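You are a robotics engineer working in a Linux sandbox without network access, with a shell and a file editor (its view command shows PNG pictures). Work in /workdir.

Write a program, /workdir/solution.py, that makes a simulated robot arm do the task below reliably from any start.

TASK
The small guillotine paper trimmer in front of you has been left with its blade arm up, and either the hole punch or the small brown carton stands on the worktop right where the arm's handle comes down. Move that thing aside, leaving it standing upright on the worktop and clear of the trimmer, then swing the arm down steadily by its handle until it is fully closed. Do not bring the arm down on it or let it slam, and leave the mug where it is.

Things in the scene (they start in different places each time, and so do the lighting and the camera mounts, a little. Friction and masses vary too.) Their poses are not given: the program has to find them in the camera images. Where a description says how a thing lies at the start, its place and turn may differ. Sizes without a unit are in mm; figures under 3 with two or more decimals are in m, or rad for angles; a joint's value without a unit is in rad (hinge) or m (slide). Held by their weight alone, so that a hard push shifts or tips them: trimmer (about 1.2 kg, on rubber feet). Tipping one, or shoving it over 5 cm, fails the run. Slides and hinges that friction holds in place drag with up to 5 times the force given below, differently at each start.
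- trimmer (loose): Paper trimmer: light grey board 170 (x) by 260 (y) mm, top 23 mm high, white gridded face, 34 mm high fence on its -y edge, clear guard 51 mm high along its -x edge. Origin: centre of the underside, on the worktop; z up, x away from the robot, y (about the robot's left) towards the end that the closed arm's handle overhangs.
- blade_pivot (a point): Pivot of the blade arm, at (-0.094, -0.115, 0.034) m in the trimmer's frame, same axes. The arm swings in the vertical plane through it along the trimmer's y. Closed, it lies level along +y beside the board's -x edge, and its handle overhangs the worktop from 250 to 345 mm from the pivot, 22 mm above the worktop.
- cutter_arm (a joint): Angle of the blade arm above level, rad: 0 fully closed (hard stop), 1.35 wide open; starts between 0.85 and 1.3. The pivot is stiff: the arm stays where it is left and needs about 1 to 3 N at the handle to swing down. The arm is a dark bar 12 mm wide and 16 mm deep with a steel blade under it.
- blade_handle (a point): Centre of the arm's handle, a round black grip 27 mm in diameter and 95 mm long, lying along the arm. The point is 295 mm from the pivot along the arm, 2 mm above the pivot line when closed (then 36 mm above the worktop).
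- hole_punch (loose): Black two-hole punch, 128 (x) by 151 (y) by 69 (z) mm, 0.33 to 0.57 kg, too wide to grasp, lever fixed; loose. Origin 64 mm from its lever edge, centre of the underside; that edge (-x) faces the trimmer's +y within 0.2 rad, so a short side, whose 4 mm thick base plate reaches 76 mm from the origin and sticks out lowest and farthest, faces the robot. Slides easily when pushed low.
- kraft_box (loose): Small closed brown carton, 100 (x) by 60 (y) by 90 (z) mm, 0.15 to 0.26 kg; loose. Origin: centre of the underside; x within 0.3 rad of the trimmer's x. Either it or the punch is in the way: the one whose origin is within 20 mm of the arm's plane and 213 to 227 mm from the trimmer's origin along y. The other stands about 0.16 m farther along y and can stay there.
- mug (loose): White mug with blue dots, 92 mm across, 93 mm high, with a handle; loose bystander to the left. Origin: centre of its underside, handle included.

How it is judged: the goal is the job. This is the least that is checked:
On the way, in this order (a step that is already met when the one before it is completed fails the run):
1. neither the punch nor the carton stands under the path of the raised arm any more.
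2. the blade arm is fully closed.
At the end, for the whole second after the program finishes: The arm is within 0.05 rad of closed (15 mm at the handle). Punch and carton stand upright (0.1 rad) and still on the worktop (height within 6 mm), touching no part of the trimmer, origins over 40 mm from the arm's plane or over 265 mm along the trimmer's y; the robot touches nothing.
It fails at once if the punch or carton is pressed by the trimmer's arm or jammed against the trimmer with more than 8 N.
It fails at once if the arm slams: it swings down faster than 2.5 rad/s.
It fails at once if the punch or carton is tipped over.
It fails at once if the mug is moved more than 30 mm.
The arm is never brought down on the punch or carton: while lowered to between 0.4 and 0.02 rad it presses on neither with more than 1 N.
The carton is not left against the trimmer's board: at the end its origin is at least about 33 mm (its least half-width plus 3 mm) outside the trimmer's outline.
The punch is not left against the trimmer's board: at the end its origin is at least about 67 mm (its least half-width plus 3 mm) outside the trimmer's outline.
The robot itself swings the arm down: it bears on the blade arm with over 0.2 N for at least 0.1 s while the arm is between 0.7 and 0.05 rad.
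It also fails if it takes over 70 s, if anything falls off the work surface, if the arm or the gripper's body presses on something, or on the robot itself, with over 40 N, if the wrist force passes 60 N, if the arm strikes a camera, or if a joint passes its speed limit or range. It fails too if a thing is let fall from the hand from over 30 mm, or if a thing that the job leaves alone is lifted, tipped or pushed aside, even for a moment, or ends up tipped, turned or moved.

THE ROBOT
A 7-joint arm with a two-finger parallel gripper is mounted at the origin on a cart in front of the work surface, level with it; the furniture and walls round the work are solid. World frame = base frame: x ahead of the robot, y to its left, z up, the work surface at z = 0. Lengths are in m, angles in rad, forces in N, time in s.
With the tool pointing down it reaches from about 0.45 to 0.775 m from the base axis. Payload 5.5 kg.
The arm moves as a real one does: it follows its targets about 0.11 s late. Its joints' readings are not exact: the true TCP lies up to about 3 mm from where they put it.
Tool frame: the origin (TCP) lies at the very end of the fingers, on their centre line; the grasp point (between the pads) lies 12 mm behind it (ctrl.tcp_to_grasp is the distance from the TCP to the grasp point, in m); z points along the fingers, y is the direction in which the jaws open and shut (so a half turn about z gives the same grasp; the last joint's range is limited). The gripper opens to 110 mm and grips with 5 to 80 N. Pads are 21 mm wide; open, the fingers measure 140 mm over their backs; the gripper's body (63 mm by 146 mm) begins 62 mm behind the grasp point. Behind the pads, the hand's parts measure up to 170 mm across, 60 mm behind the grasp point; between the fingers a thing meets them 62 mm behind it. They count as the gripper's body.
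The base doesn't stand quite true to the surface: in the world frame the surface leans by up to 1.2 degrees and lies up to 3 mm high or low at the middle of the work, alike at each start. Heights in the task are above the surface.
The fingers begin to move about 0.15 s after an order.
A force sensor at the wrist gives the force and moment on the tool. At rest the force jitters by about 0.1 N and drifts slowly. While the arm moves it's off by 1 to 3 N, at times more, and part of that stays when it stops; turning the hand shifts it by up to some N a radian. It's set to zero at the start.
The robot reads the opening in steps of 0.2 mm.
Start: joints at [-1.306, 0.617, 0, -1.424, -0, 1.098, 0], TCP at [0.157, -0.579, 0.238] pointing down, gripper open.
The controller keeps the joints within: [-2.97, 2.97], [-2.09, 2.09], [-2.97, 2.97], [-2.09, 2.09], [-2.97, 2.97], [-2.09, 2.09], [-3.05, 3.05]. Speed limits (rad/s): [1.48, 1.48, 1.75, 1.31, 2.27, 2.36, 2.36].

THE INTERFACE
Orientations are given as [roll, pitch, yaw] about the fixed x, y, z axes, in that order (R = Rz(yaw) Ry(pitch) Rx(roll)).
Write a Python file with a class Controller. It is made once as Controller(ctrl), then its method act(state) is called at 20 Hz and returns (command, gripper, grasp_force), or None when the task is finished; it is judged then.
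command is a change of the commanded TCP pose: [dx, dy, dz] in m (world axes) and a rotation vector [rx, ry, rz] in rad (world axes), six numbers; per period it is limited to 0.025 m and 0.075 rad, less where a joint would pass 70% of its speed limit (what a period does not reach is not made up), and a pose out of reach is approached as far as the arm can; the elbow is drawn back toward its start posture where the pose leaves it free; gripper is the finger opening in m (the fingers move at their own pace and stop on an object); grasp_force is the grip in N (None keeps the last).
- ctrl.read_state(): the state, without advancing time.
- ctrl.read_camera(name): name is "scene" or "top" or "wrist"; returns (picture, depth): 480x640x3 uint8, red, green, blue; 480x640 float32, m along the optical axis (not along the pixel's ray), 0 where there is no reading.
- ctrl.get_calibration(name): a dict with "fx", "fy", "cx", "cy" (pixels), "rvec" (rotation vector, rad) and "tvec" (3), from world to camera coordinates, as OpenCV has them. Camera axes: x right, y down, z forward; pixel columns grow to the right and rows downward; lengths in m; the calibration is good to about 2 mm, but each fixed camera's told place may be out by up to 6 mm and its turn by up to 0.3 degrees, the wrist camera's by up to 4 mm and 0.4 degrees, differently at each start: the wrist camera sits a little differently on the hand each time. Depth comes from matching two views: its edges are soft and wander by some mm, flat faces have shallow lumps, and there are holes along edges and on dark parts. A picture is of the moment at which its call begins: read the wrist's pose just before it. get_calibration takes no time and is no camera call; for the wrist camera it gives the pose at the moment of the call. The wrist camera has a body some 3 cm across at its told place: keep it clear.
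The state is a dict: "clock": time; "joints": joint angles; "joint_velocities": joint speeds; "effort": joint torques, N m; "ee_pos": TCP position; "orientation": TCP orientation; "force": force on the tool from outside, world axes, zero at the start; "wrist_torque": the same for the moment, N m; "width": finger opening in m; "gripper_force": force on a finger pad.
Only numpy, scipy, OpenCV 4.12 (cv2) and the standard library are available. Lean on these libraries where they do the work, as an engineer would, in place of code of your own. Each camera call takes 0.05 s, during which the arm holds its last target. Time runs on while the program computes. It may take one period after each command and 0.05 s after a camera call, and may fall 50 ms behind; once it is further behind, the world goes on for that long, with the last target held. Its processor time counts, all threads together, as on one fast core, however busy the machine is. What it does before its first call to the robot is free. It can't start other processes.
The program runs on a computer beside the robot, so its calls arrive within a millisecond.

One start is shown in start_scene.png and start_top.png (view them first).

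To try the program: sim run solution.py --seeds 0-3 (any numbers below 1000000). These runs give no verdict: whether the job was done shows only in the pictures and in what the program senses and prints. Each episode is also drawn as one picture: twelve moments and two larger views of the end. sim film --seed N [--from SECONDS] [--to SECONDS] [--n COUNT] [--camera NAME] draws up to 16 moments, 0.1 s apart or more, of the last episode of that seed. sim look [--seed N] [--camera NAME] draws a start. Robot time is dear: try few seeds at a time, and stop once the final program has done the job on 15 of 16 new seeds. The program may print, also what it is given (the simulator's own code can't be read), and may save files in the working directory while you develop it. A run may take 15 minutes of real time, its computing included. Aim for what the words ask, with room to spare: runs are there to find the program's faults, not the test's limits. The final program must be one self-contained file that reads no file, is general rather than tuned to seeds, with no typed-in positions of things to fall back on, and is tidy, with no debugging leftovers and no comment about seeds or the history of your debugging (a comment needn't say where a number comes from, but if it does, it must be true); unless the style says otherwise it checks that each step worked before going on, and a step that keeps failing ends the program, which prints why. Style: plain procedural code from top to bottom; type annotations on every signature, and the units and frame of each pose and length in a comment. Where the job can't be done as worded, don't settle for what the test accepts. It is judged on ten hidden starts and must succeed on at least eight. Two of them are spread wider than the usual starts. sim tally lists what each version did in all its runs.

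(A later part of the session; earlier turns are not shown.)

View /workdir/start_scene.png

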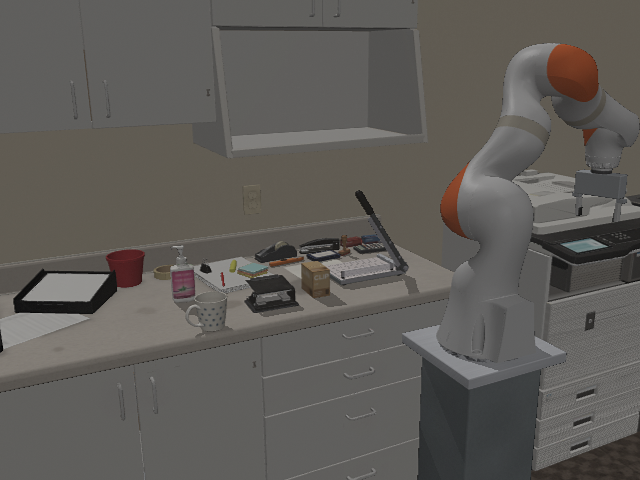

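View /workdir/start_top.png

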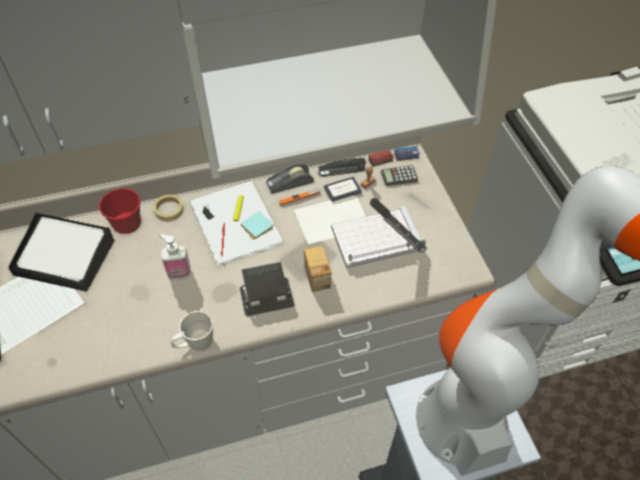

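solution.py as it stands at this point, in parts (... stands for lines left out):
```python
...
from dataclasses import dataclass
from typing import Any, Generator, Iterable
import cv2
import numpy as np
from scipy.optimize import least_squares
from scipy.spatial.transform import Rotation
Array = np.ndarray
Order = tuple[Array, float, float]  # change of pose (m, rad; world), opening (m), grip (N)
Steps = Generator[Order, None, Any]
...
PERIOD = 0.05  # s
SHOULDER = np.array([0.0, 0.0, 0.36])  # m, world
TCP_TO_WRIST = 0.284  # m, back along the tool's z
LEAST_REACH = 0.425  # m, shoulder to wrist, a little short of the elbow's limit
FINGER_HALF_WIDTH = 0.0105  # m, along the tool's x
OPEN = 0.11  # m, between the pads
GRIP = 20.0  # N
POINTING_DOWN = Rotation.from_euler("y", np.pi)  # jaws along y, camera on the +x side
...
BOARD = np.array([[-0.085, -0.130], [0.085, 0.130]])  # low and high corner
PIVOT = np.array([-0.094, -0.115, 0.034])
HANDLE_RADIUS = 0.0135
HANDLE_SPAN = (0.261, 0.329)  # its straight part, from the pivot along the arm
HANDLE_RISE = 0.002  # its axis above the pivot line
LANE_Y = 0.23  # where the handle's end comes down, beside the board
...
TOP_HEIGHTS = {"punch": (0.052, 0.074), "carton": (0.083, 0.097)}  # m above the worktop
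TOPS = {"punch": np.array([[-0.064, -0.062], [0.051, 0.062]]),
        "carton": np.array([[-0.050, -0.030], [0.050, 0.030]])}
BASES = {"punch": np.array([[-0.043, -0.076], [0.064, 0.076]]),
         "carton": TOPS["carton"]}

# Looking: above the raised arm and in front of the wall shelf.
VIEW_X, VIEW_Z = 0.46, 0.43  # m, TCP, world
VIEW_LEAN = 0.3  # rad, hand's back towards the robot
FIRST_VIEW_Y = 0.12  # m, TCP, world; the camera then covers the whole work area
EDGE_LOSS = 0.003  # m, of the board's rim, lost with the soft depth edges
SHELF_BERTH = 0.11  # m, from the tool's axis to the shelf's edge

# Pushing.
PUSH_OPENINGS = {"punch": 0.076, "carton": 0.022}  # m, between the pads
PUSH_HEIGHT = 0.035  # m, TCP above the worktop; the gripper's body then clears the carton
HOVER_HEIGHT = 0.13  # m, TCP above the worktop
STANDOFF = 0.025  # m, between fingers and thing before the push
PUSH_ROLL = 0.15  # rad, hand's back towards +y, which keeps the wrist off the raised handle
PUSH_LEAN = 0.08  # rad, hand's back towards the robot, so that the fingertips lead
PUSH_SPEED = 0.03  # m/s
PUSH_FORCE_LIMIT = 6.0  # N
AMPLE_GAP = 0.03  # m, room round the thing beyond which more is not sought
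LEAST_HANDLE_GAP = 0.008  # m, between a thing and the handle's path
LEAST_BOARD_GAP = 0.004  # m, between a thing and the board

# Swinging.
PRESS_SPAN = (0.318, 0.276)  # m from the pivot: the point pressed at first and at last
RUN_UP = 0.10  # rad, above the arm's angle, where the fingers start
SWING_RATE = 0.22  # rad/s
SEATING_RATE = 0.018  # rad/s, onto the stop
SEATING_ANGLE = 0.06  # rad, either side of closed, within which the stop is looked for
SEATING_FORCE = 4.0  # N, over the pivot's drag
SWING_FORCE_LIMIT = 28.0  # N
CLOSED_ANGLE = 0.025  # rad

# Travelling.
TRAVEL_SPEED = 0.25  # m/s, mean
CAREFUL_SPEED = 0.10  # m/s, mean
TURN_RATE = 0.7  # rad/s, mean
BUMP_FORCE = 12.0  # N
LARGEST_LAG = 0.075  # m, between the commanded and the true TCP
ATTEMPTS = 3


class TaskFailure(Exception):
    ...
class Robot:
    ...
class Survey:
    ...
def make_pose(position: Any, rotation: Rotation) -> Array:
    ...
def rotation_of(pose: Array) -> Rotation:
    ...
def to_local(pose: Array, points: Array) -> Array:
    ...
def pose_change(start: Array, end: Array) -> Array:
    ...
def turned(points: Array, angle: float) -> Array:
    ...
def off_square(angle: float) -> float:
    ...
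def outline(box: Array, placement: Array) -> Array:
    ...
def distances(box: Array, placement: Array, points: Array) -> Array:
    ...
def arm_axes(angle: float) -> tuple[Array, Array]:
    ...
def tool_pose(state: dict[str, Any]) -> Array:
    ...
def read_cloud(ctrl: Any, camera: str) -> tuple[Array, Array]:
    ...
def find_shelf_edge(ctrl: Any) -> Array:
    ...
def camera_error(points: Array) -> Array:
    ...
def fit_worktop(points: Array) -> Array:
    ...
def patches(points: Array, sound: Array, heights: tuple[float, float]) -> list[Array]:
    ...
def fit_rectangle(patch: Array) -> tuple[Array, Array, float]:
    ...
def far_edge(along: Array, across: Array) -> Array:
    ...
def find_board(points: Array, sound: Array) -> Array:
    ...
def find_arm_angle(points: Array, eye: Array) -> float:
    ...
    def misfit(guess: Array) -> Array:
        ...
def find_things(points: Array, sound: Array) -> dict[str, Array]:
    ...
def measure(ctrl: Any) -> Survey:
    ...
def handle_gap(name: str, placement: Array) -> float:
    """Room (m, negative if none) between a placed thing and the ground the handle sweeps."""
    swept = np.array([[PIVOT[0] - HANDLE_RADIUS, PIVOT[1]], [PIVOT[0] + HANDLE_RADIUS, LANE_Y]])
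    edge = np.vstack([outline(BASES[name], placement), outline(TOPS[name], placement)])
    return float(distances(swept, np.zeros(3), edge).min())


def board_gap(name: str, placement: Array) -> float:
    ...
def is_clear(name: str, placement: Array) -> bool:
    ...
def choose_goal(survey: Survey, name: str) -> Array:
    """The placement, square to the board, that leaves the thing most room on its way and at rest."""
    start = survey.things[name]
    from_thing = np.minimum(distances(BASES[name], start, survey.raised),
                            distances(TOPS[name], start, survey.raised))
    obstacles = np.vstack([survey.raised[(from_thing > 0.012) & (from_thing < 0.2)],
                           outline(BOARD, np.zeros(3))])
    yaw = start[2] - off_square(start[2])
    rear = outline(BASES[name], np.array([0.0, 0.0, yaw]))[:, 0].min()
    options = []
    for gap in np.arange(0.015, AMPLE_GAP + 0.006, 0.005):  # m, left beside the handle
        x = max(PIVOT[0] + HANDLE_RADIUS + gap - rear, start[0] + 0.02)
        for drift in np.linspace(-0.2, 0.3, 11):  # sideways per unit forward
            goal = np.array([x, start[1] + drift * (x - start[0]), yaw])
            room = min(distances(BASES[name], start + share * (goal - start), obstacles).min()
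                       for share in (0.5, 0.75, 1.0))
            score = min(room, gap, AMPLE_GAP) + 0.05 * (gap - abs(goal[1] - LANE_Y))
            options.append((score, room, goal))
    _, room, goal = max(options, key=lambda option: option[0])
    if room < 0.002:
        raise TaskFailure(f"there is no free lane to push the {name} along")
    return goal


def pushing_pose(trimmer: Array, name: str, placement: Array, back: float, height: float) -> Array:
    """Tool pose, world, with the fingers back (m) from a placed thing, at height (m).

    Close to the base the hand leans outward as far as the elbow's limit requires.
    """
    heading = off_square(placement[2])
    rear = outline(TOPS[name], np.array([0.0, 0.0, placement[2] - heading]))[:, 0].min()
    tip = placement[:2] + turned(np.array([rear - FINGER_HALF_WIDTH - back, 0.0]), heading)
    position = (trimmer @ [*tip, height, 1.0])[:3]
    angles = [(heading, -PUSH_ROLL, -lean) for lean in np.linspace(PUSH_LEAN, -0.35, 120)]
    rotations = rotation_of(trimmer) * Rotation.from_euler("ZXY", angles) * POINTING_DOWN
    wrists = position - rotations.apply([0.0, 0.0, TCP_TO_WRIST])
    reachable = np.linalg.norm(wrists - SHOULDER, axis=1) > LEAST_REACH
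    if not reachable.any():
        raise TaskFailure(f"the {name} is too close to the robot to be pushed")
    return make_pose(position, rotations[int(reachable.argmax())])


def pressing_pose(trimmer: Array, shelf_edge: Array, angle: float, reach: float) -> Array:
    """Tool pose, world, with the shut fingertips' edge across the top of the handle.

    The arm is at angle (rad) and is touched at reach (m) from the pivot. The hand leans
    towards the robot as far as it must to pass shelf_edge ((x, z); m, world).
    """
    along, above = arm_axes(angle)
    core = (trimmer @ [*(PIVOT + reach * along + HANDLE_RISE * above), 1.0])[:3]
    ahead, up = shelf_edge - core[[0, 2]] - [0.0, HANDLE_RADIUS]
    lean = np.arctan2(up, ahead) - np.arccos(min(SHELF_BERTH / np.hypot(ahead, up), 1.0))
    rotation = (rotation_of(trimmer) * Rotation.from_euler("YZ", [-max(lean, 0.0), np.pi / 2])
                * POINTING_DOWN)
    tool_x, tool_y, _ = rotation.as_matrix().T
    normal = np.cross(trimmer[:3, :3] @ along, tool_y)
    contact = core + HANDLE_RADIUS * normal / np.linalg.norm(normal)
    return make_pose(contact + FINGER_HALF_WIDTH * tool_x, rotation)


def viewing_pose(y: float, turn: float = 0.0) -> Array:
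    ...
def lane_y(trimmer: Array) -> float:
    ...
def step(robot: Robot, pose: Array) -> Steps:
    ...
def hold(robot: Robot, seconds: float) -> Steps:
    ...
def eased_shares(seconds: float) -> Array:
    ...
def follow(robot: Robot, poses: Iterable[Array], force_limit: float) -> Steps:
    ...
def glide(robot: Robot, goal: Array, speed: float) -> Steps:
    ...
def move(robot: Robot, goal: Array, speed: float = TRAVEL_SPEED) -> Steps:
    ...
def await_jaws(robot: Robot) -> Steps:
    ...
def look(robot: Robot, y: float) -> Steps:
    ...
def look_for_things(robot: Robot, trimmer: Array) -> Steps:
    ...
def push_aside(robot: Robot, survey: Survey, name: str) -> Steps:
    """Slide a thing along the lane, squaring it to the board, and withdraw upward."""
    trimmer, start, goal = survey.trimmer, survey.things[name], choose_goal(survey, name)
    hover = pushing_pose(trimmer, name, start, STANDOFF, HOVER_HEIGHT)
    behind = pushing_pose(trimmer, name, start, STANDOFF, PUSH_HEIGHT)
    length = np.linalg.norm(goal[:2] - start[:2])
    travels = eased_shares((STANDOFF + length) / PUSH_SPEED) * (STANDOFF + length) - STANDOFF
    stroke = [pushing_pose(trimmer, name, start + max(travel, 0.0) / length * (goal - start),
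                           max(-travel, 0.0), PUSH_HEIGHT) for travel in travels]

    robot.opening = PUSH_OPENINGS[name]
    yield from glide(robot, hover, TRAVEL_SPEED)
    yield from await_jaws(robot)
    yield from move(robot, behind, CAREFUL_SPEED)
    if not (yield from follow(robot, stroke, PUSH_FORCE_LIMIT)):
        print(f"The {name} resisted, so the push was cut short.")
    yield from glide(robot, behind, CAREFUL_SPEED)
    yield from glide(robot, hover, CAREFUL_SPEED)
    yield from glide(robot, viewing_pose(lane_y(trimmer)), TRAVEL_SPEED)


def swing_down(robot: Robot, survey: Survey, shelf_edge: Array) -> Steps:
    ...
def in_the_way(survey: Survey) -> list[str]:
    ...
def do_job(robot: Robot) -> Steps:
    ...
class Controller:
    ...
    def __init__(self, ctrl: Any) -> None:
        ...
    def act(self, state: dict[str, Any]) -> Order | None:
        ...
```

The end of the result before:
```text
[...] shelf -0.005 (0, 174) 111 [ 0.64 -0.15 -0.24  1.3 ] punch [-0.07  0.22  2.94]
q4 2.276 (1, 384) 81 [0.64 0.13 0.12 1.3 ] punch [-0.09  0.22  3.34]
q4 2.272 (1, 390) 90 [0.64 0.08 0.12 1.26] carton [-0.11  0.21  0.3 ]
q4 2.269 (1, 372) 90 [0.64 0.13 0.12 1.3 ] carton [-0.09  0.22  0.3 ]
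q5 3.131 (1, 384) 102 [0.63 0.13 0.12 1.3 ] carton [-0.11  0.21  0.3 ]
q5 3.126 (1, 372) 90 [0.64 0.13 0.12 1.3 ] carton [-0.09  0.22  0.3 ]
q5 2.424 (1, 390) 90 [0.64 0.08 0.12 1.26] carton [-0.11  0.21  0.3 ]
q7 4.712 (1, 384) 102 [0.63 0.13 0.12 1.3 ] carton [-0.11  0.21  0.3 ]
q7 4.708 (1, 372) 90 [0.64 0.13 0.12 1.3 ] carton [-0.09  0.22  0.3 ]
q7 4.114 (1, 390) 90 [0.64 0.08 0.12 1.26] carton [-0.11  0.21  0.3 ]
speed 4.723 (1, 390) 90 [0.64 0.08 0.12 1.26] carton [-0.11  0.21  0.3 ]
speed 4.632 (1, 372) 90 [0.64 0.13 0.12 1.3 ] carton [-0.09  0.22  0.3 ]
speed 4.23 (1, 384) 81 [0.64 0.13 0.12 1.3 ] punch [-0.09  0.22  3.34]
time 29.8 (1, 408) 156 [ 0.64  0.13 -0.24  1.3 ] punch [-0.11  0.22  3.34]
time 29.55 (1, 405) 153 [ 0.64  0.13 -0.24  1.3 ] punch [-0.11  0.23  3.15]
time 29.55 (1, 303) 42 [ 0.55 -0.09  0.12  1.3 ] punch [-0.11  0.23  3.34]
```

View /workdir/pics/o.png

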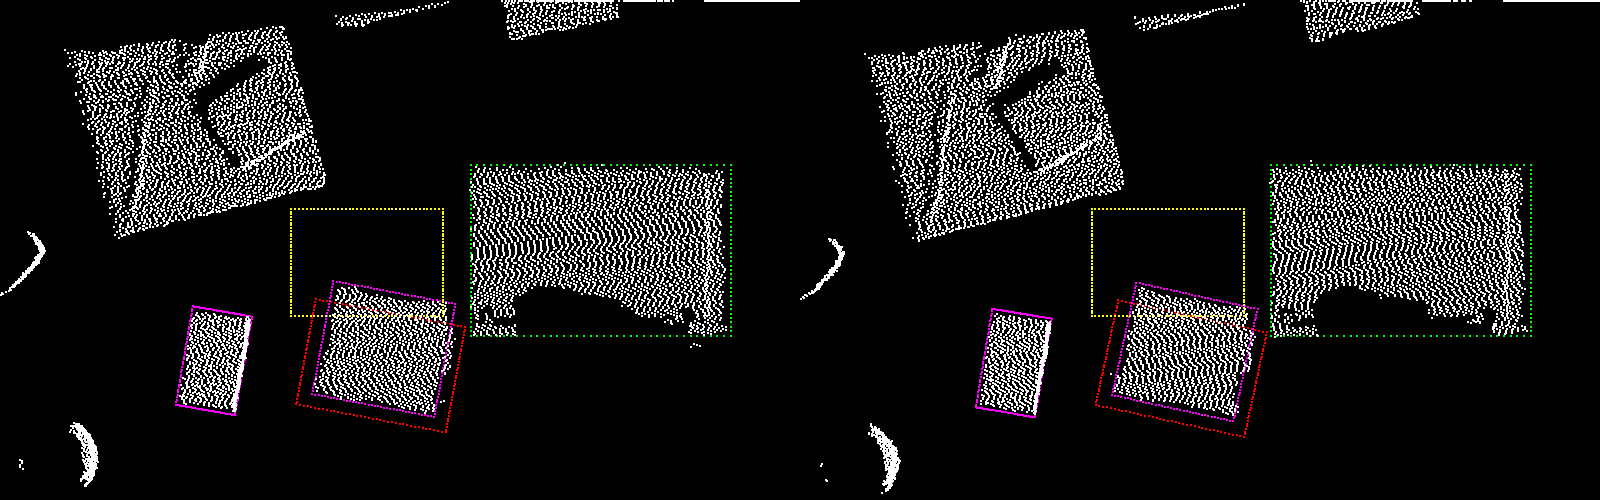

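```bash
cd /workdir; python3 - <<'E'
s=open('solution.py').read()
def rep(a,b):
    global s
    assert s.count(a)==1,a
    s=s.replace(a,b)
rep("""    hover = pushing_pose(trimmer, name, start, STANDOFF, HOVER_HEIGHT)
    behind = pushing_pose(trimmer, name, start, STANDOFF, PUSH_HEIGHT)
""","""    behind = pushing_pose(trimmer, name, start, STANDOFF, PUSH_HEIGHT)
    under_shelf = max(behind[0, 3] - VIEW_X, 0.0)  # m; the hand comes down in front of it
    hover = pushing_pose(trimmer, name, start, STANDOFF + under_shelf, HOVER_HEIGHT)
""")
rep("""    rotation = (rotation_of(trimmer) * Rotation.from_euler("YZ", [-max(lean, 0.0), np.pi / 2])
                * POINTING_DOWN)
""","""    lean = np.clip(lean, 0.0, LARGEST_PRESS_LEAN)
    rotation = rotation_of(trimmer) * Rotation.from_euler("YZ", [-lean, np.pi / 2]) * POINTING_DOWN
""")
rep("""SHELF_BERTH = 0.11  # m, from the tool's axis to the shelf's edge
""","")
rep("""RUN_UP =""","""SHELF_BERTH = 0.11  # m, from the tool's axis to the shelf's edge
LARGEST_PRESS_LEAN = 0.6  # rad; beyond it the elbow would fold to its limit
RUN_UP =""")
rep("""    edge = np.vstack([outline(BASES[name], placement), outline(TOPS[name], placement)])
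    return float(distances(swept, np.zeros(3), edge).min())""","""    return float(distances(swept, np.zeros(3), outline(TOPS[name], placement)).min())""")
rep('''between a placed thing and the ground the handle sweeps."""''','''between a placed thing's top and the handle's path."""''')
rep("rear = outline(BASES[name], np.array([0.0, 0.0, yaw]))","rear = outline(TOPS[name], np.array([0.0, 0.0, yaw]))")
rep("np.arange(0.015, AMPLE_GAP + 0.006, 0.005)","np.linspace(0.02, 0.045, 6)")
rep("LEAST_HANDLE_GAP = 0.008","LEAST_HANDLE_GAP = 0.013")
rep("score = min(room, gap, AMPLE_GAP)","score = min(room, gap - LEAST_HANDLE_GAP, AMPLE_GAP)")
open('solution.py','w').write(s)
E
OMP_NUM_THREADS=1 python3 dev/sweep.py
cat > dev/mk.py <<'E'
"""Build dev/traced.py: solution.py plus logging."""
src=open('/workdir/solution.py').read()
open('/workdir/dev/traced.py','w').write(src+'''

import pickle, time
_LOG=[];_VIEWS=[];_TAG=['start'];_R=[None]
def _r(a,n=3): return np.round(np.asarray(a,float),n).tolist()
def _snap(ctrl):
    st=ctrl.read_state();cal=ctrl.get_calibration('wrist');im,dp=ctrl.read_camera('wrist');return (im,dp,cal,st)
class _Tap:
    def __init__(s,c):s.c=c
    def read_state(s):s.st=s.c.read_state();return s.st
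    def get_calibration(s,n):s.cal=s.c.get_calibration(n);return s.cal
    def read_camera(s,n):
        r=s.c.read_camera(n);_VIEWS.append((*r,s.cal,s.st));return r
_ls=least_squares;_FIT=[0]
def least_squares(*a,**k):
    r=_ls(*a,**k);_FIT[0]=r.x[1];return r
_measure=measure
def measure(ctrl):
    try:s=_measure(_Tap(ctrl))
    except TaskFailure as e:print('  measure failed:',e);raise
    print('%.1f'%ctrl.read_state()['clock'],'T',_r([*s.trimmer[:2,3],rotation_of(s.trimmer).as_rotvec()[2]]),'arm %.3f du %.1f'%(s.arm_angle,_FIT[0]*1e3),*[f'{n} {_r([p[0],p[1],off_square(p[2])])} h{handle_gap(n,p)*1e3:.0f} b{board_gap(n,p)*1e3:.0f}' for n,p in s.things.items()])
    return s
_cg=choose_goal
def choose_goal(s,n):
    g=_cg(s,n);print('  goal',n,_r(g));return g
_follow=follow
def follow(robot,poses,lim):
    i=len(_LOG);r=yield from _follow(robot,poses,lim)
    F=np.array([l[0]['force'] for l in _LOG[i-1:]]);F=np.linalg.norm(F-F[0],axis=1)
    if lim==PUSH_FORCE_LIMIT:print('  push F',_r([x.max() for x in np.array_split(F,10)],1),'lean0',_r(np.arcsin(poses[0][0,2]),2))
    elif F.max()>3.5:print('  free-move F %.1f at %.1f'%(F.max(),robot.state['clock']))
    return r
_pp=pressing_pose;_SW=[]
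def pressing_pose(T,sh,a,r):
    st=_R[0].state;_SW.append((a,*(T[:3,:3].T@st['force']),st['clock']));return _pp(T,sh,a,r)
_sd=swing_down
def swing_down(robot,s,sh):
    _SW.clear();yield from _sd(robot,s,sh)
    A=np.array(_SW[1:-1]);A[:,1:4]-=A[0,1:4];a=A[:,0]+.025
    t=A[:,3]*np.cos(a)-A[:,2]*np.sin(a);r=A[:,2]*np.cos(a)+A[:,3]*np.sin(a)
    B=[(a<h)&(a>h-.2) for h in np.arange(1.3,.2,-.2)];B=[b for b in B if b.any()]
    print('  swing t=%.1f-%.1f'%(A[0,4],A[-1,4]),'tan',_r([np.median(t[b]) for b in B],1),'rad',_r([np.median(r[b]) for b in B],1),'lat',_r([np.median(A[b,1]) for b in B],1),'max %.1f'%np.linalg.norm(A[:-6,1:4],axis=1).max())
    print('  stop at %.3f'%A[:,0].min(),_r(A[-10:,3],1),'shelf',_r(sh))
_C=Controller
class Controller(_C):
    def act(self,state):
        _R[0]=self.robot;_LOG.append((state,self.robot.target));o=super().act(state)
        if o is None:
            q=np.abs([l[0]['joints'] for l in _LOG]);print('  max|q|',_r(q.max(0),2),'min q6 %.2f'%q[:,5].min(),'lag %.3f'%max(np.linalg.norm(l[0]['ee_pos']-l[1][:3,3]) for l in _LOG))
            pickle.dump((_VIEWS,_LOG),open('/workdir/data/r_%d.pkl'%(time.time()*1000%1e8),'wb'))
        return o
''')
E
python3 dev/mk.py
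```

```text
[(2, 'the carton is too close to the robot to be pushed', np.float64(0.55), np.float64(-0.15), np.float64(0.12), np.str_('carton'))]
handle 0.042 (1, 309) 45 [ 0.56 -0.15  0.12  0.85] punch [-0.11  0.22  3.34]
handle 0.045 (1, 375) 153 [ 0.64  0.13 -0.24  0.85] carton [-0.11  0.23 -0.3 ]
handle 0.045 (1, 339) 75 [0.64 0.04 0.02 0.85] punch [-0.07  0.22  3.34]
shelf 0.006 (0, 135) 120 [ 0.64 -0.15 -0.24  1.3 ] punch [-0.07  0.22  2.94]
shelf 0.006 (0, 138) 78 [ 0.64 -0.15 -0.24  1.3 ] punch [-0.08  0.21  3.34]
shelf 0.008 (0, 129) 108 [ 0.64 -0.15 -0.24  1.26] carton [-0.07  0.23  0.19]
q4 2.06 (1, 300) 54 [ 0.59 -0.15  0.11  0.85] punch [-0.11  0.21  2.97]
q4 2.06 (1, 261) 126 [ 0.55 -0.1   0.12  1.3 ] carton [-0.07  0.23 -0.3 ]
q4 2.059 (1, 393) 180 [ 0.55 -0.15 -0.24  1.3 ] punch [-0.11  0.22  3.34]
q5 0.651 (1, 354) 135 [ 0.64  0.13 -0.24  0.85] carton [-0.08  0.21  0.3 ]
q5 0.651 (1, 375) 153 [ 0.64  0.13 -0.24  0.85] carton [-0.11  0.23 -0.3 ]
q5 0.638 (1, 363) 36 [ 0.62 -0.09  0.12  1.3 ] carton [-0.08  0.21  0.3 ]
q7 2.631 (1, 363) 36 [ 0.63 -0.15  0.12  1.26] carton [-0.08  0.21  0.3 ]
q7 2.619 (1, 390) 36 [ 0.64 -0.15  0.12  1.3 ] punch [-0.1   0.22  3.34]
q7 2.619 (1, 390) 36 [ 0.64 -0.15  0.12  1.3 ] carton [-0.1   0.23  0.3 ]
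speed 0.757 (1, 381) 162 [ 0.61 -0.05  0.12  1.3 ] carton [-0.1   0.21  0.17]
speed 0.754 (1, 297) 42 [ 0.55 -0.09  0.12  1.3 ] punch [-0.11  0.23  3.34]
speed 0.754 (1, 363) 36 [ 0.62 -0.09  0.12  1.3 ] carton [-0.08  0.21  0.3 ]
time 29.85 (1, 411) 156 [ 0.64  0.13 -0.24  1.3 ] punch [-0.11  0.22  3.34]
time 29.65 (1, 405) 153 [ 0.64  0.13 -0.24  1.3 ] punch [-0.11  0.23  3.15]
time 29.5 (0, 153) 153 [ 0.64 -0.15 -0.13  1.3 ] carton [-0.11  0.21 -0.17]
```

```bash
cd /workdir; python3 - <<'E'
s=open('solution.py').read()
def rep(a,b):
    global s
    assert s.count(a)==1,a
    s=s.replace(a,b)
rep("""    angles = [(heading, -PUSH_ROLL, -lean) for lean in np.linspace(PUSH_LEAN, -0.35, 120)]
""","""    wanted = np.interp(position[0], *PUSH_LEANS)
    angles = [(heading, -PUSH_ROLL, -lean) for lean in np.arange(wanted, -0.35, -0.004)]
""")
rep("""PUSH_LEAN = 0.08  # rad, hand's back towards the robot, so that the fingertips lead
""","""# The hand's back leans towards the robot so that the fingertips lead, and more so far out,
# to keep the forearm from under the shelf: (TCP x in m, world), (lean in rad).
PUSH_LEANS = ((0.53, 0.63), (0.08, 0.30))
""")
rep("TURN_RATE = 0.7","TURN_RATE = 0.6")
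open('solution.py','w').write(s)
E
OMP_NUM_THREADS=1 python3 dev/sweep.py | egrep "shelf|speed|handle"; python3 dev/mk.py; sim run dev/traced.py --seeds 4-5
```

```text
handle 0.042 (1, 318) 45 [ 0.56 -0.15  0.12  0.85] punch [-0.11  0.22  3.34]
handle 0.045 (1, 348) 75 [0.64 0.04 0.02 0.85] punch [-0.07  0.22  3.34]
handle 0.045 (1, 333) 177 [ 0.55 -0.01 -0.14  0.85] carton [-0.07  0.21  0.09]
shelf 0.014 (1, 363) 66 [ 0.64  0.13 -0.24  0.85] carton [-0.08  0.21  0.3 ]
shelf 0.014 (1, 381) 153 [ 0.64  0.13 -0.24  0.85] carton [-0.11  0.23 -0.3 ]
shelf 0.015 (1, 414) 153 [ 0.64  0.13 -0.24  1.3 ] punch [-0.11  0.23  3.15]
speed 0.642 (1, 387) 180 [ 0.61 -0.05  0.12  1.3 ] carton [-0.1   0.21  0.17]
speed 0.641 (1, 306) 42 [ 0.55 -0.09  0.12  1.3 ] punch [-0.11  0.23  3.34]
speed 0.641 (1, 408) 150 [ 0.64 -0.09  0.11  1.3 ] carton [-0.11  0.23 -0.3 ]
seed 4: ran (35.7 s, 0.8 s of it while the program computed)
  peaks (forces smoothed over 0.04 s; joint_speed as a share of its limit): {'wrist_N': 8.36, 'joint_speed': 0.61}
  printed:
      free-move F 4.7 at 3.8
    4.3 T [0.543, -0.0, -0.192] arm 1.275 du 0.7 punch [-0.065, 0.378, -0.147] h87 b167 carton [-0.092, 0.215, -0.022] h-13 b54
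      free-move F 3.7 at 4.9
    5.5 T [0.543, 0.003, -0.182] arm 1.281 du -0.1 punch [-0.062, 0.38, -0.13] h89 b169 carton [-0.09, 0.215, -0.02] h-13 b54
      goal carton [0.014, 0.231, 0.0]
      free-move F 3.8 at 7.8
      push F [0.6, 0.6, 1.1, 1.2, 1.2, 1.3, 1.4, 1.5, 0.9, 0.7] lean0 0.05
    16.9 T [0.543, 0.003, -0.183] arm 1.281 du -0.6 punch [-0.062, 0.381, -0.115] h90 b171 carton [0.013, 0.232, -0.021] h43 b71
      free-move F 4.4 at 31.4
      swing t=20.7-29.2 tan [2.9, 2.7, 2.4, 2.0, 1.9, 1.8] rad [2.8, 2.3, 2.0, 1.7, 1.6, 1.7] lat [-0.1, 0.3, -0.0, 0.1, -0.1, 0.1] max 5.2
      stop at 0.001 [2.0, 1.8, 1.6, 1.9, 2.1, 3.4, 7.5, 9.0, 2.0, -0.7] shelf [0.603, 0.44]
    34.4 T [0.543, 0.003, -0.182] arm -0.002 du 0.5 punch [-0.062, 0.381, -0.128] h90 b170 carton [0.014, 0.233, 0.016] h45 b72
    Done: the blade arm is closed (-0.002 rad).
      max|q| [1.31, 0.9, 0.62, 1.95, 0.39, 1.44, 1.74] min q6 0.57 lag 0.041
seed 5: ran (34.73 s, 0.38 s of it while the program computed)
  peaks (forces smoothed over 0.04 s; joint_speed as a share of its limit): {'wrist_N': 7.84, 'joint_speed': 0.57}
  printed:
      free-move F 3.8 at 0.9
      free-move F 3.8 at 3.7
    4.2 T [0.603, 0.045, -0.12] arm 0.972 du 0.2 punch [-0.106, 0.216, -0.169] h-13 b4 carton [-0.111, 0.385, -0.22] h116 b215
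      free-move F 3.9 at 4.9
    5.3 T [0.602, 0.047, -0.117] arm 0.973 du -0.1 punch [-0.106, 0.217, -0.176] h-13 b4 carton [-0.111, 0.386, -0.163] h120 b219
      goal punch [0.001, 0.233, 3.142]
      free-move F 4.2 at 7.5
      push F [0.4, 0.6, 0.7, 2.1, 1.9, 1.9, 1.8, 2.3, 2.5, 2.0] lean0 0.04
      free-move F 3.7 at 15.8
    16.6 T [0.601, 0.047, -0.117] arm 0.973 du 0.9 punch [-0.002, 0.235, 0.053] h27 b25 carton [-0.109, 0.387, -0.188] h119 b218
      swing t=20.7-28.1 tan [0.7, 2.2, 1.9, 1.8, 1.7] rad [0.5, 2.3, 2.1, 1.8, 1.9] lat [-0.2, -0.5, -0.7, -0.8, -0.5] max 4.1
      stop at -0.005 [2.3, 1.8, 2.1, 2.0, 1.8, 2.8, 6.7, 8.0, 2.1, -0.7] shelf [0.611, 0.439]
    33.4 T [0.601, 0.047, -0.116] arm -0.002 du 1.3 punch [-0.003, 0.234, 0.032] h26 b26 carton [-0.109, 0.387, -0.188] h119 b218
    Done: the blade arm is closed (-0.002 rad).
      max|q| [1.31, 0.95, 0.65, 1.95, 0.38, 1.44, 1.37] min q6 0.59 lag 0.041
seed 4 drawn, picture: /workdir/pics/film_9_4.png
seed 5 drawn, picture: /workdir/pics/film_9_5.png
2 run
```

View /workdir/pics/film_9_5.png

View /workdir/pics/film_9_4.png

```bash
cd /workdir; sim film --seed 5 --from 9 --to 15 --n 12 --camera wrist; sim film --seed 5 --from 9 --to 29 --n 16 --camera top
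```

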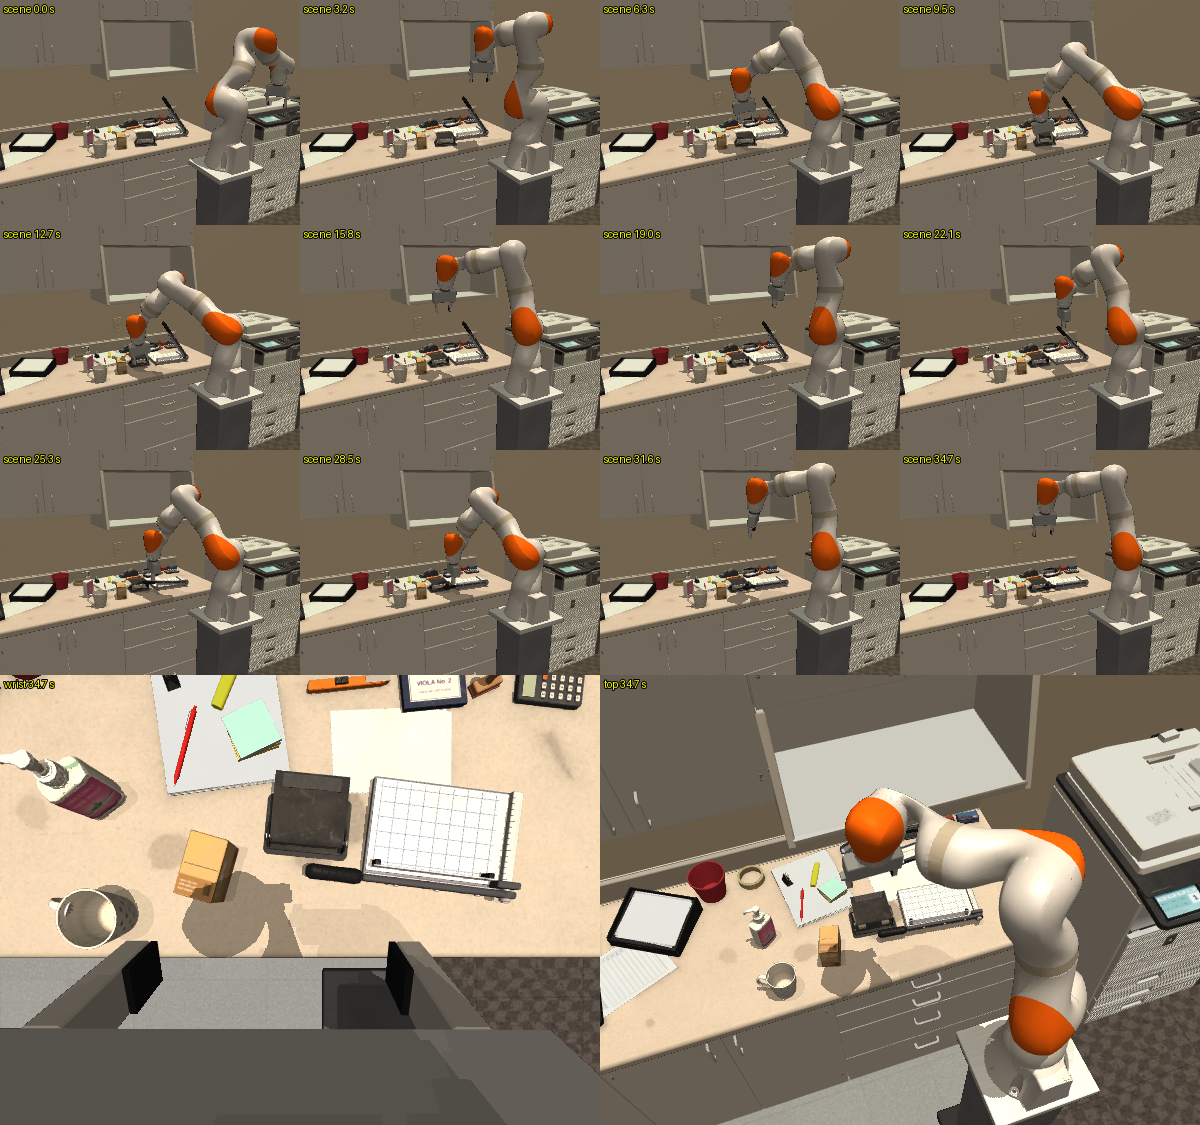

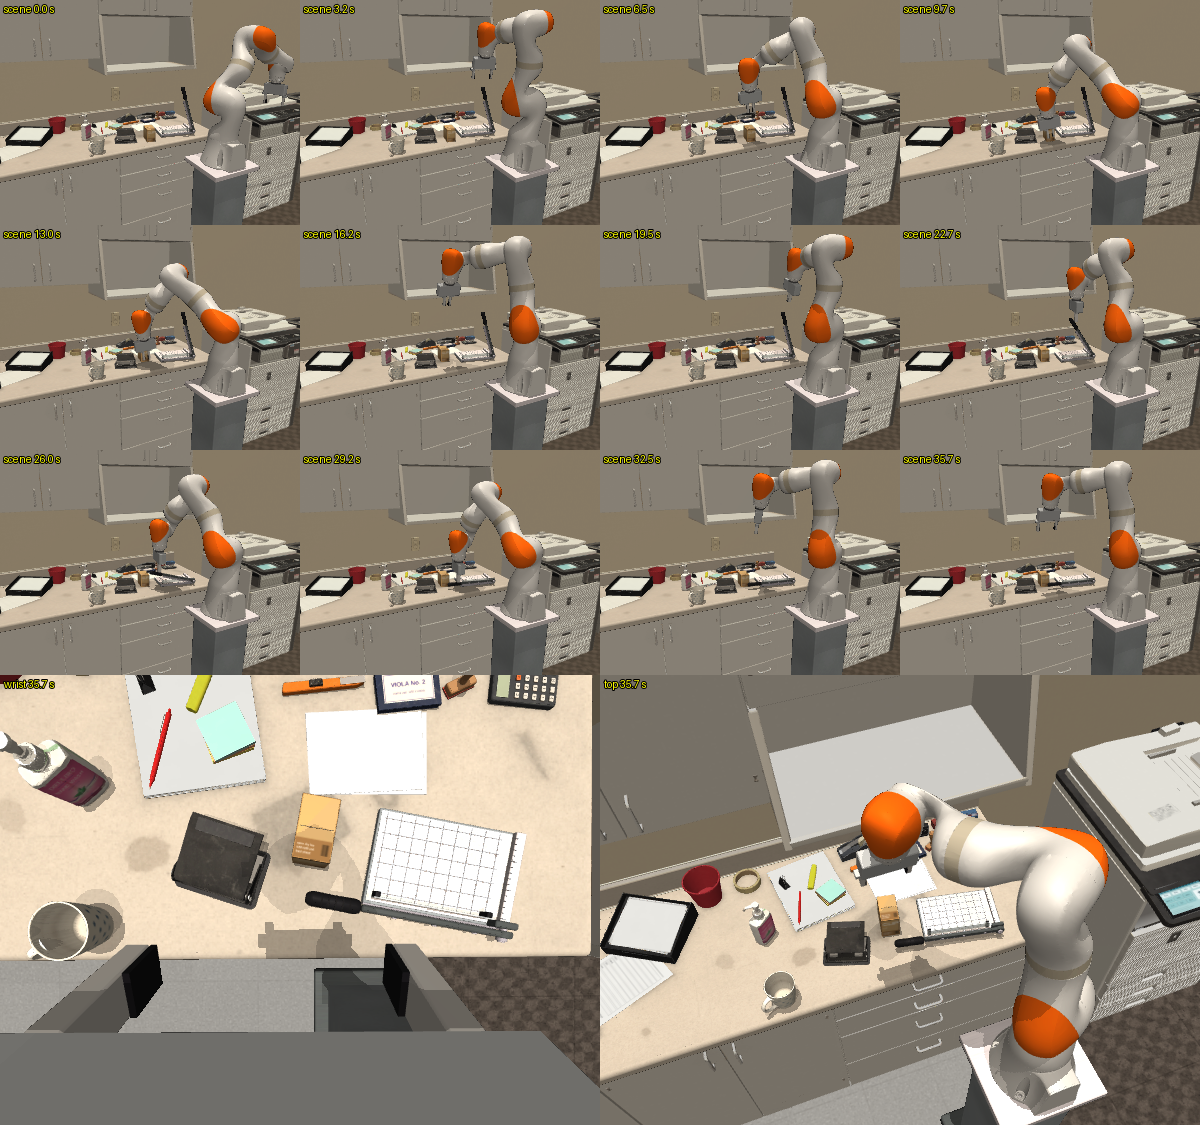

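```text
picture: /workdir/pics/part_0_5.png
picture: /workdir/pics/part_1_5.png
```

View /workdir/pics/part_0_5.png

View /workdir/pics/part_1_5.png

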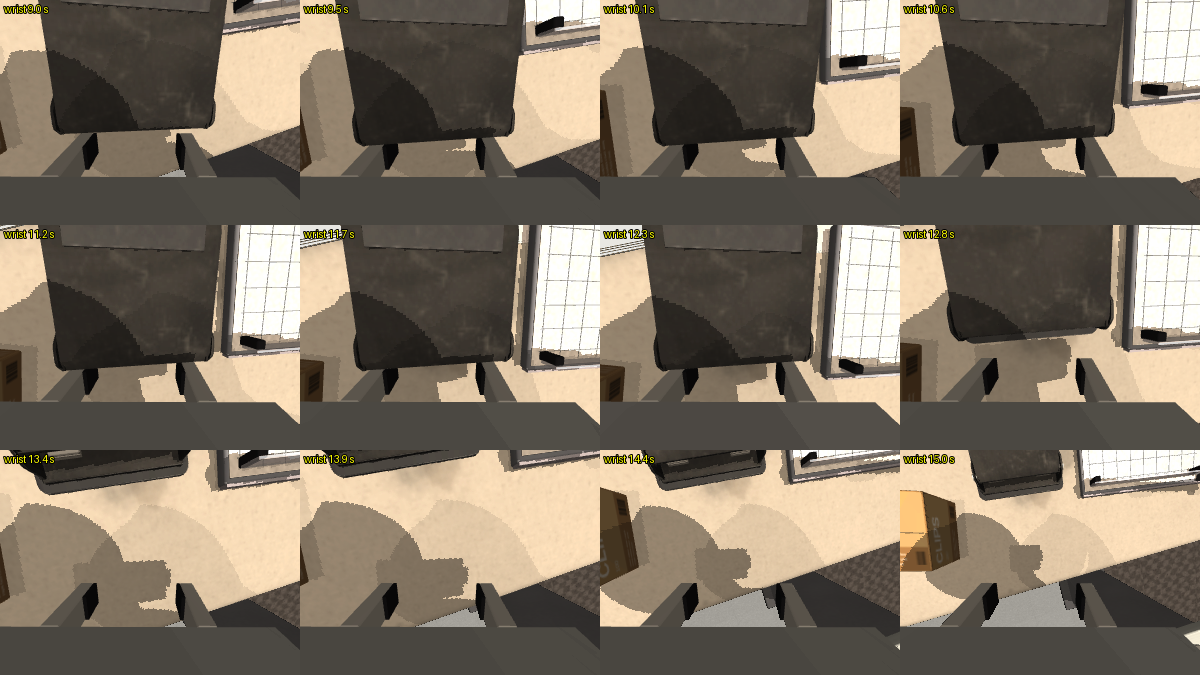

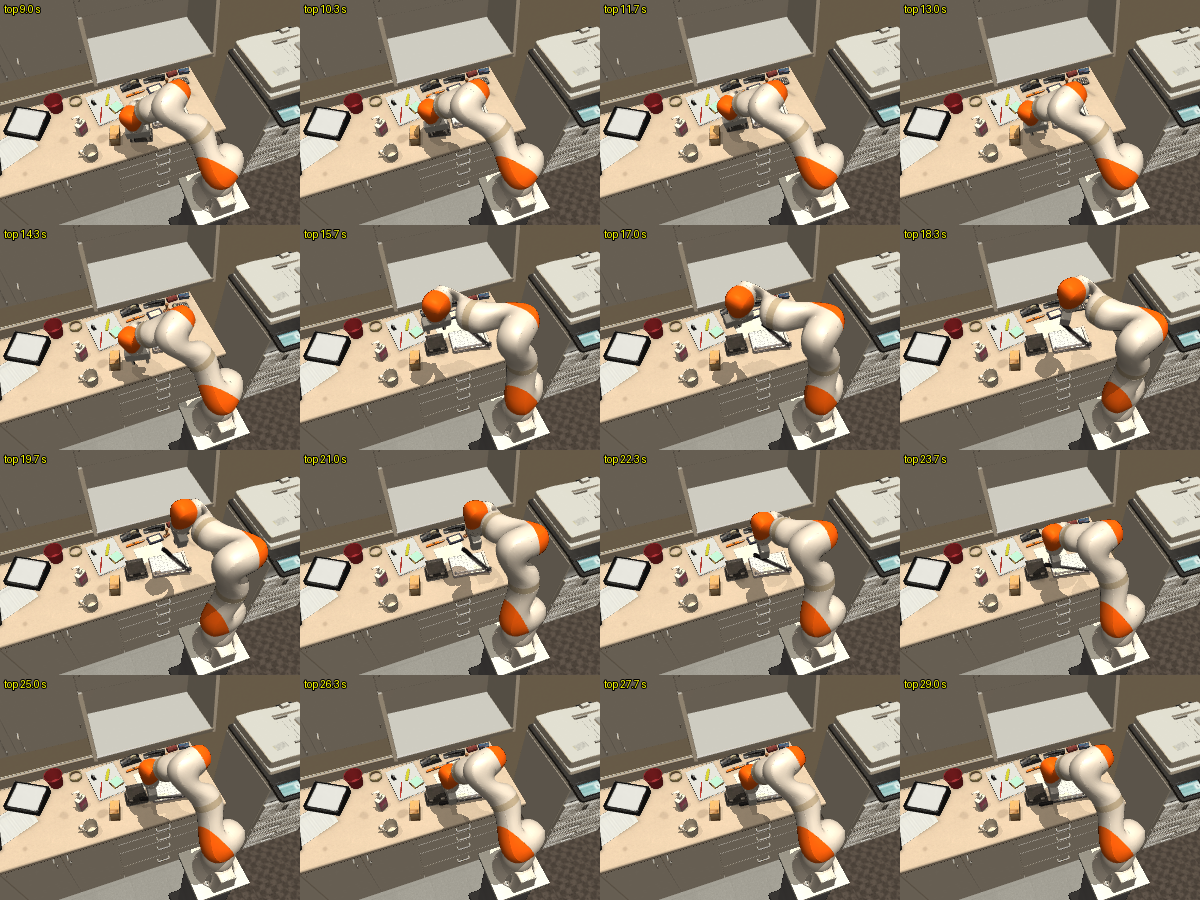

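```bash
cd /workdir; for s in 8 14 31 35 30; do sim run dev/traced.py --seeds $s | grep -v "free-move F [34]\."; done
```

```text
seed 8: ran (34.43 s, 0.47 s of it while the program computed)
  peaks (forces smoothed over 0.04 s; joint_speed as a share of its limit): {'wrist_N': 7.28, 'joint_speed': 0.58}
  printed:
      free-move F 5.0 at 3.8
    4.2 T [0.608, 0.087, 0.052] arm 0.919 du 0.3 punch [-0.083, 0.216, -0.055] h-13 b8 carton [-0.109, 0.38, -0.181] h112 b211
    5.5 T [0.606, 0.091, 0.065] arm 0.925 du 1.1 punch [-0.08, 0.217, -0.086] h-12 b7 carton [-0.105, 0.38, -0.175] h114 b212
      goal punch [0.016, 0.246, 3.142]
      push F [0.5, 0.7, 0.9, 2.0, 1.5, 1.2, 1.5, 1.3, 1.2, 1.4] lean0 0.08
    16.4 T [0.605, 0.09, 0.063] arm 0.923 du 1.7 punch [0.012, 0.245, 0.015] h42 b38 carton [-0.105, 0.38, -0.177] h113 b211
      swing t=20.6-27.9 tan [0.1, 2.0, 1.7, 1.7, 1.8] rad [0.3, 1.9, 1.8, 1.9, 1.9] lat [0.0, -0.0, 0.2, 0.3, 0.1] max 3.1
      stop at -0.007 [1.9, 1.5, 1.8, 2.0, 1.8, 2.5, 6.4, 7.8, 1.8, -0.7] shelf [0.612, 0.446]
    33.1 T [0.606, 0.09, 0.066] arm -0.002 du 2.6 punch [0.012, 0.245, 0.031] h42 b37 carton [-0.103, 0.38, -0.166] h114 b212
    Done: the blade arm is closed (-0.002 rad).
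      max|q| [1.31, 0.96, 0.61, 1.95, 0.4, 1.44, 1.45] min q6 0.64 lag 0.041
seed 8 drawn, picture: /workdir/pics/film_10_8.png
1 run
seed 14: ran (35.86 s, 0.51 s of it while the program computed)
  peaks (forces smoothed over 0.04 s; joint_speed as a share of its limit): {'wrist_N': 7.32, 'joint_speed': 0.59}
  printed:
    4.3 T [0.624, 0.081, 0.083] arm 1.259 du -2.1 punch [-0.091, 0.221, 0.109] h-13 b15 carton [-0.089, 0.382, -0.265] h114 b210
    5.5 T [0.624, 0.083, 0.078] arm 1.267 du -0.7 punch [-0.092, 0.218, 0.082] h-13 b13 carton [-0.089, 0.381, -0.241] h115 b210
      goal punch [0.016, 0.245, -3.142]
      push F [0.7, 0.9, 1.1, 2.4, 2.6, 2.3, 2.3, 2.2, 2.3, 1.9] lean0 0.11
    17.0 T [0.624, 0.083, 0.083] arm 1.265 du -0.6 punch [0.014, 0.247, 0.023] h44 b39 carton [-0.089, 0.382, -0.278] h114 b209
      swing t=21.1-29.3 tan [2.8, 2.7, 2.2, 2.0, 1.7, 1.7] rad [2.3, 2.2, 1.9, 1.9, 1.6, 1.7] lat [-0.5, -0.3, -0.3, -0.4, -0.4, -0.3] max 4.9
      stop at 0.005 [1.8, 1.8, 1.7, 2.0, 1.7, 1.9, 6.5, 7.4, 1.7, -0.9] shelf [0.609, 0.449]
    34.6 T [0.624, 0.083, 0.085] arm -0.001 du -1.4 punch [0.014, 0.246, 0.024] h44 b39 carton [-0.088, 0.381, -0.258] h114 b209
    Done: the blade arm is closed (-0.001 rad).
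      max|q| [1.31, 0.97, 0.62, 1.95, 0.43, 1.44, 1.81] min q6 0.55 lag 0.041
seed 14 drawn, picture: /workdir/pics/film_11_14.png
1 run
seed 31: ran (35.01 s, 0.96 s of it while the program computed)
  peaks (forces smoothed over 0.04 s; joint_speed as a share of its limit): {'wrist_N': 8.8, 'joint_speed': 0.59}
  printed:
      free-move F 5.2 at 3.8
    4.2 T [0.542, -0.134, -0.054] arm 1.086 du 0.3 punch [-0.054, 0.38, -0.135] h90 b169 carton [-0.088, 0.212, 0.275] h-13 b50
    5.0 T [0.542, -0.133, -0.061] arm 1.090 du -0.1 punch [-0.057, 0.378, -0.124] h87 b167 carton [-0.09, 0.212, 0.244] h-13 b51
      goal carton [0.014, 0.228, 0.0]
      push F [0.6, 0.8, 0.9, 1.3, 2.1, 1.5, 1.5, 1.3, 1.0, 0.9] lean0 -0.09
    16.6 T [0.542, -0.133, -0.059] arm 1.090 du -0.4 punch [-0.055, 0.379, -0.125] h89 b169 carton [0.015, 0.225, -0.009] h45 b64
      swing t=20.5-28.1 tan [0.4, 2.5, 2.0, 1.9, 1.8, 1.6] rad [0.1, 1.7, 1.7, 1.2, 1.4, 1.0] lat [0.0, -0.0, -0.2, 0.1, 0.2, 0.1] max 3.8
      stop at 0.001 [1.6, 1.3, 1.4, 1.4, 1.6, 2.7, 7.4, 9.4, 2.2, -0.6] shelf [0.611, 0.456]
    33.6 T [0.542, -0.133, -0.06] arm -0.002 du -1.2 punch [-0.057, 0.379, -0.098] h89 b170 carton [0.014, 0.225, 0.016] h45 b64
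    Done: the blade arm is closed (-0.002 rad).
      max|q| [1.31, 0.79, 0.63, 2.06, 0.39, 1.44, 2.0] min q6 0.36 lag 0.041
seed 31 drawn, picture: /workdir/pics/film_12_31.png
1 run
seed 35: ran (34.47 s, 0.47 s of it while the program computed)
  peaks (forces smoothed over 0.04 s; joint_speed as a share of its limit): {'wrist_N': 10.69, 'joint_speed': 0.54}
  printed:
      free-move F 5.2 at 3.8
    4.2 T [0.583, -0.016, 0.116] arm 0.927 du -1.0 punch [-0.107, 0.214, 0.171] h-13 b10 carton [-0.068, 0.388, -0.19] h127 b219
    5.0 T [0.583, -0.014, 0.114] arm 0.933 du -0.7 punch [-0.107, 0.211, 0.183] h-13 b7 carton [-0.069, 0.386, -0.213] h125 b216
      goal punch [0.016, 0.248, -3.142]
      push F [0.7, 1.0, 2.4, 2.4, 2.5, 2.3, 2.3, 2.3, 1.8, 1.6] lean0 -0.01
    17.3 T [0.583, -0.014, 0.115] arm 0.933 du -1.3 punch [0.014, 0.249, 0.004] h44 b43 carton [-0.068, 0.385, -0.227] h124 b215
      swing t=21.5-27.8 tan [0.4, 2.0, 1.9, 1.8, 1.7] rad [0.0, 2.0, 2.0, 2.0, 2.0] lat [-0.0, -0.1, -0.1, 0.0, -0.1] max 4.0
      stop at 0.012 [1.8, 1.7, 2.0, 1.8, 1.7, 5.4, 9.2, 10.8, 3.5, -0.7] shelf [0.608, 0.449]
    33.2 T [0.583, -0.014, 0.12] arm -0.001 du -0.0 punch [0.016, 0.25, 0.011] h46 b43 carton [-0.066, 0.386, -0.237] h125 b215
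    Done: the blade arm is closed (-0.001 rad).
      max|q| [1.31, 0.85, 0.62, 2.06, 0.42, 1.44, 1.74] min q6 0.37 lag 0.041
seed 35 drawn, picture: /workdir/pics/film_13_35.png
1 run
seed 30: ran (34.74 s, 0.79 s of it while the program computed)
  peaks (forces smoothed over 0.04 s; joint_speed as a share of its limit): {'wrist_N': 9.89, 'joint_speed': 0.59}
  printed:
      free-move F 5.6 at 4.0
    4.5 T [0.574, -0.072, -0.005] arm 1.118 du 1.0 punch [-0.084, 0.226, -0.136] h-13 b15 carton [-0.089, 0.382, 0.106] h119 b221
    5.2 T [0.574, -0.07, -0.008] arm 1.123 du 0.7 punch [-0.085, 0.223, -0.158] h-12 b11 carton [-0.09, 0.38, 0.067] h118 b220
      goal punch [0.016, 0.248, 3.142]
      push F [0.4, 0.6, 0.8, 1.7, 1.7, 2.4, 2.0, 1.6, 1.4, 1.7] lean0 0.07
    16.4 T [0.573, -0.07, -0.014] arm 1.124 du 0.7 punch [0.014, 0.248, -0.003] h44 b42 carton [-0.092, 0.379, 0.066] h118 b219
      swing t=20.3-28.2 tan [0.5, 2.6, 2.4, 2.0, 1.7, 1.6] rad [-0.1, 1.9, 1.7, 1.4, 1.5, 1.5] lat [0.1, -0.2, -0.2, -0.1, -0.1, 0.0] max 4.2
      stop at -0.001 [1.7, 1.9, 1.8, 1.9, 1.8, 4.9, 8.6, 10.2, 3.5, -0.0] shelf [0.607, 0.44]
    33.4 T [0.574, -0.069, -0.008] arm -0.003 du 0.4 punch [0.015, 0.247, -0.012] h44 b41 carton [-0.089, 0.379, 0.105] h116 b218
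    Done: the blade arm is closed (-0.003 rad).
      max|q| [1.31, 0.84, 0.62, 2.01, 0.47, 1.44, 1.87] min q6 0.45 lag 0.041
seed 30 drawn, picture: /workdir/pics/film_14_30.png
1 run
```

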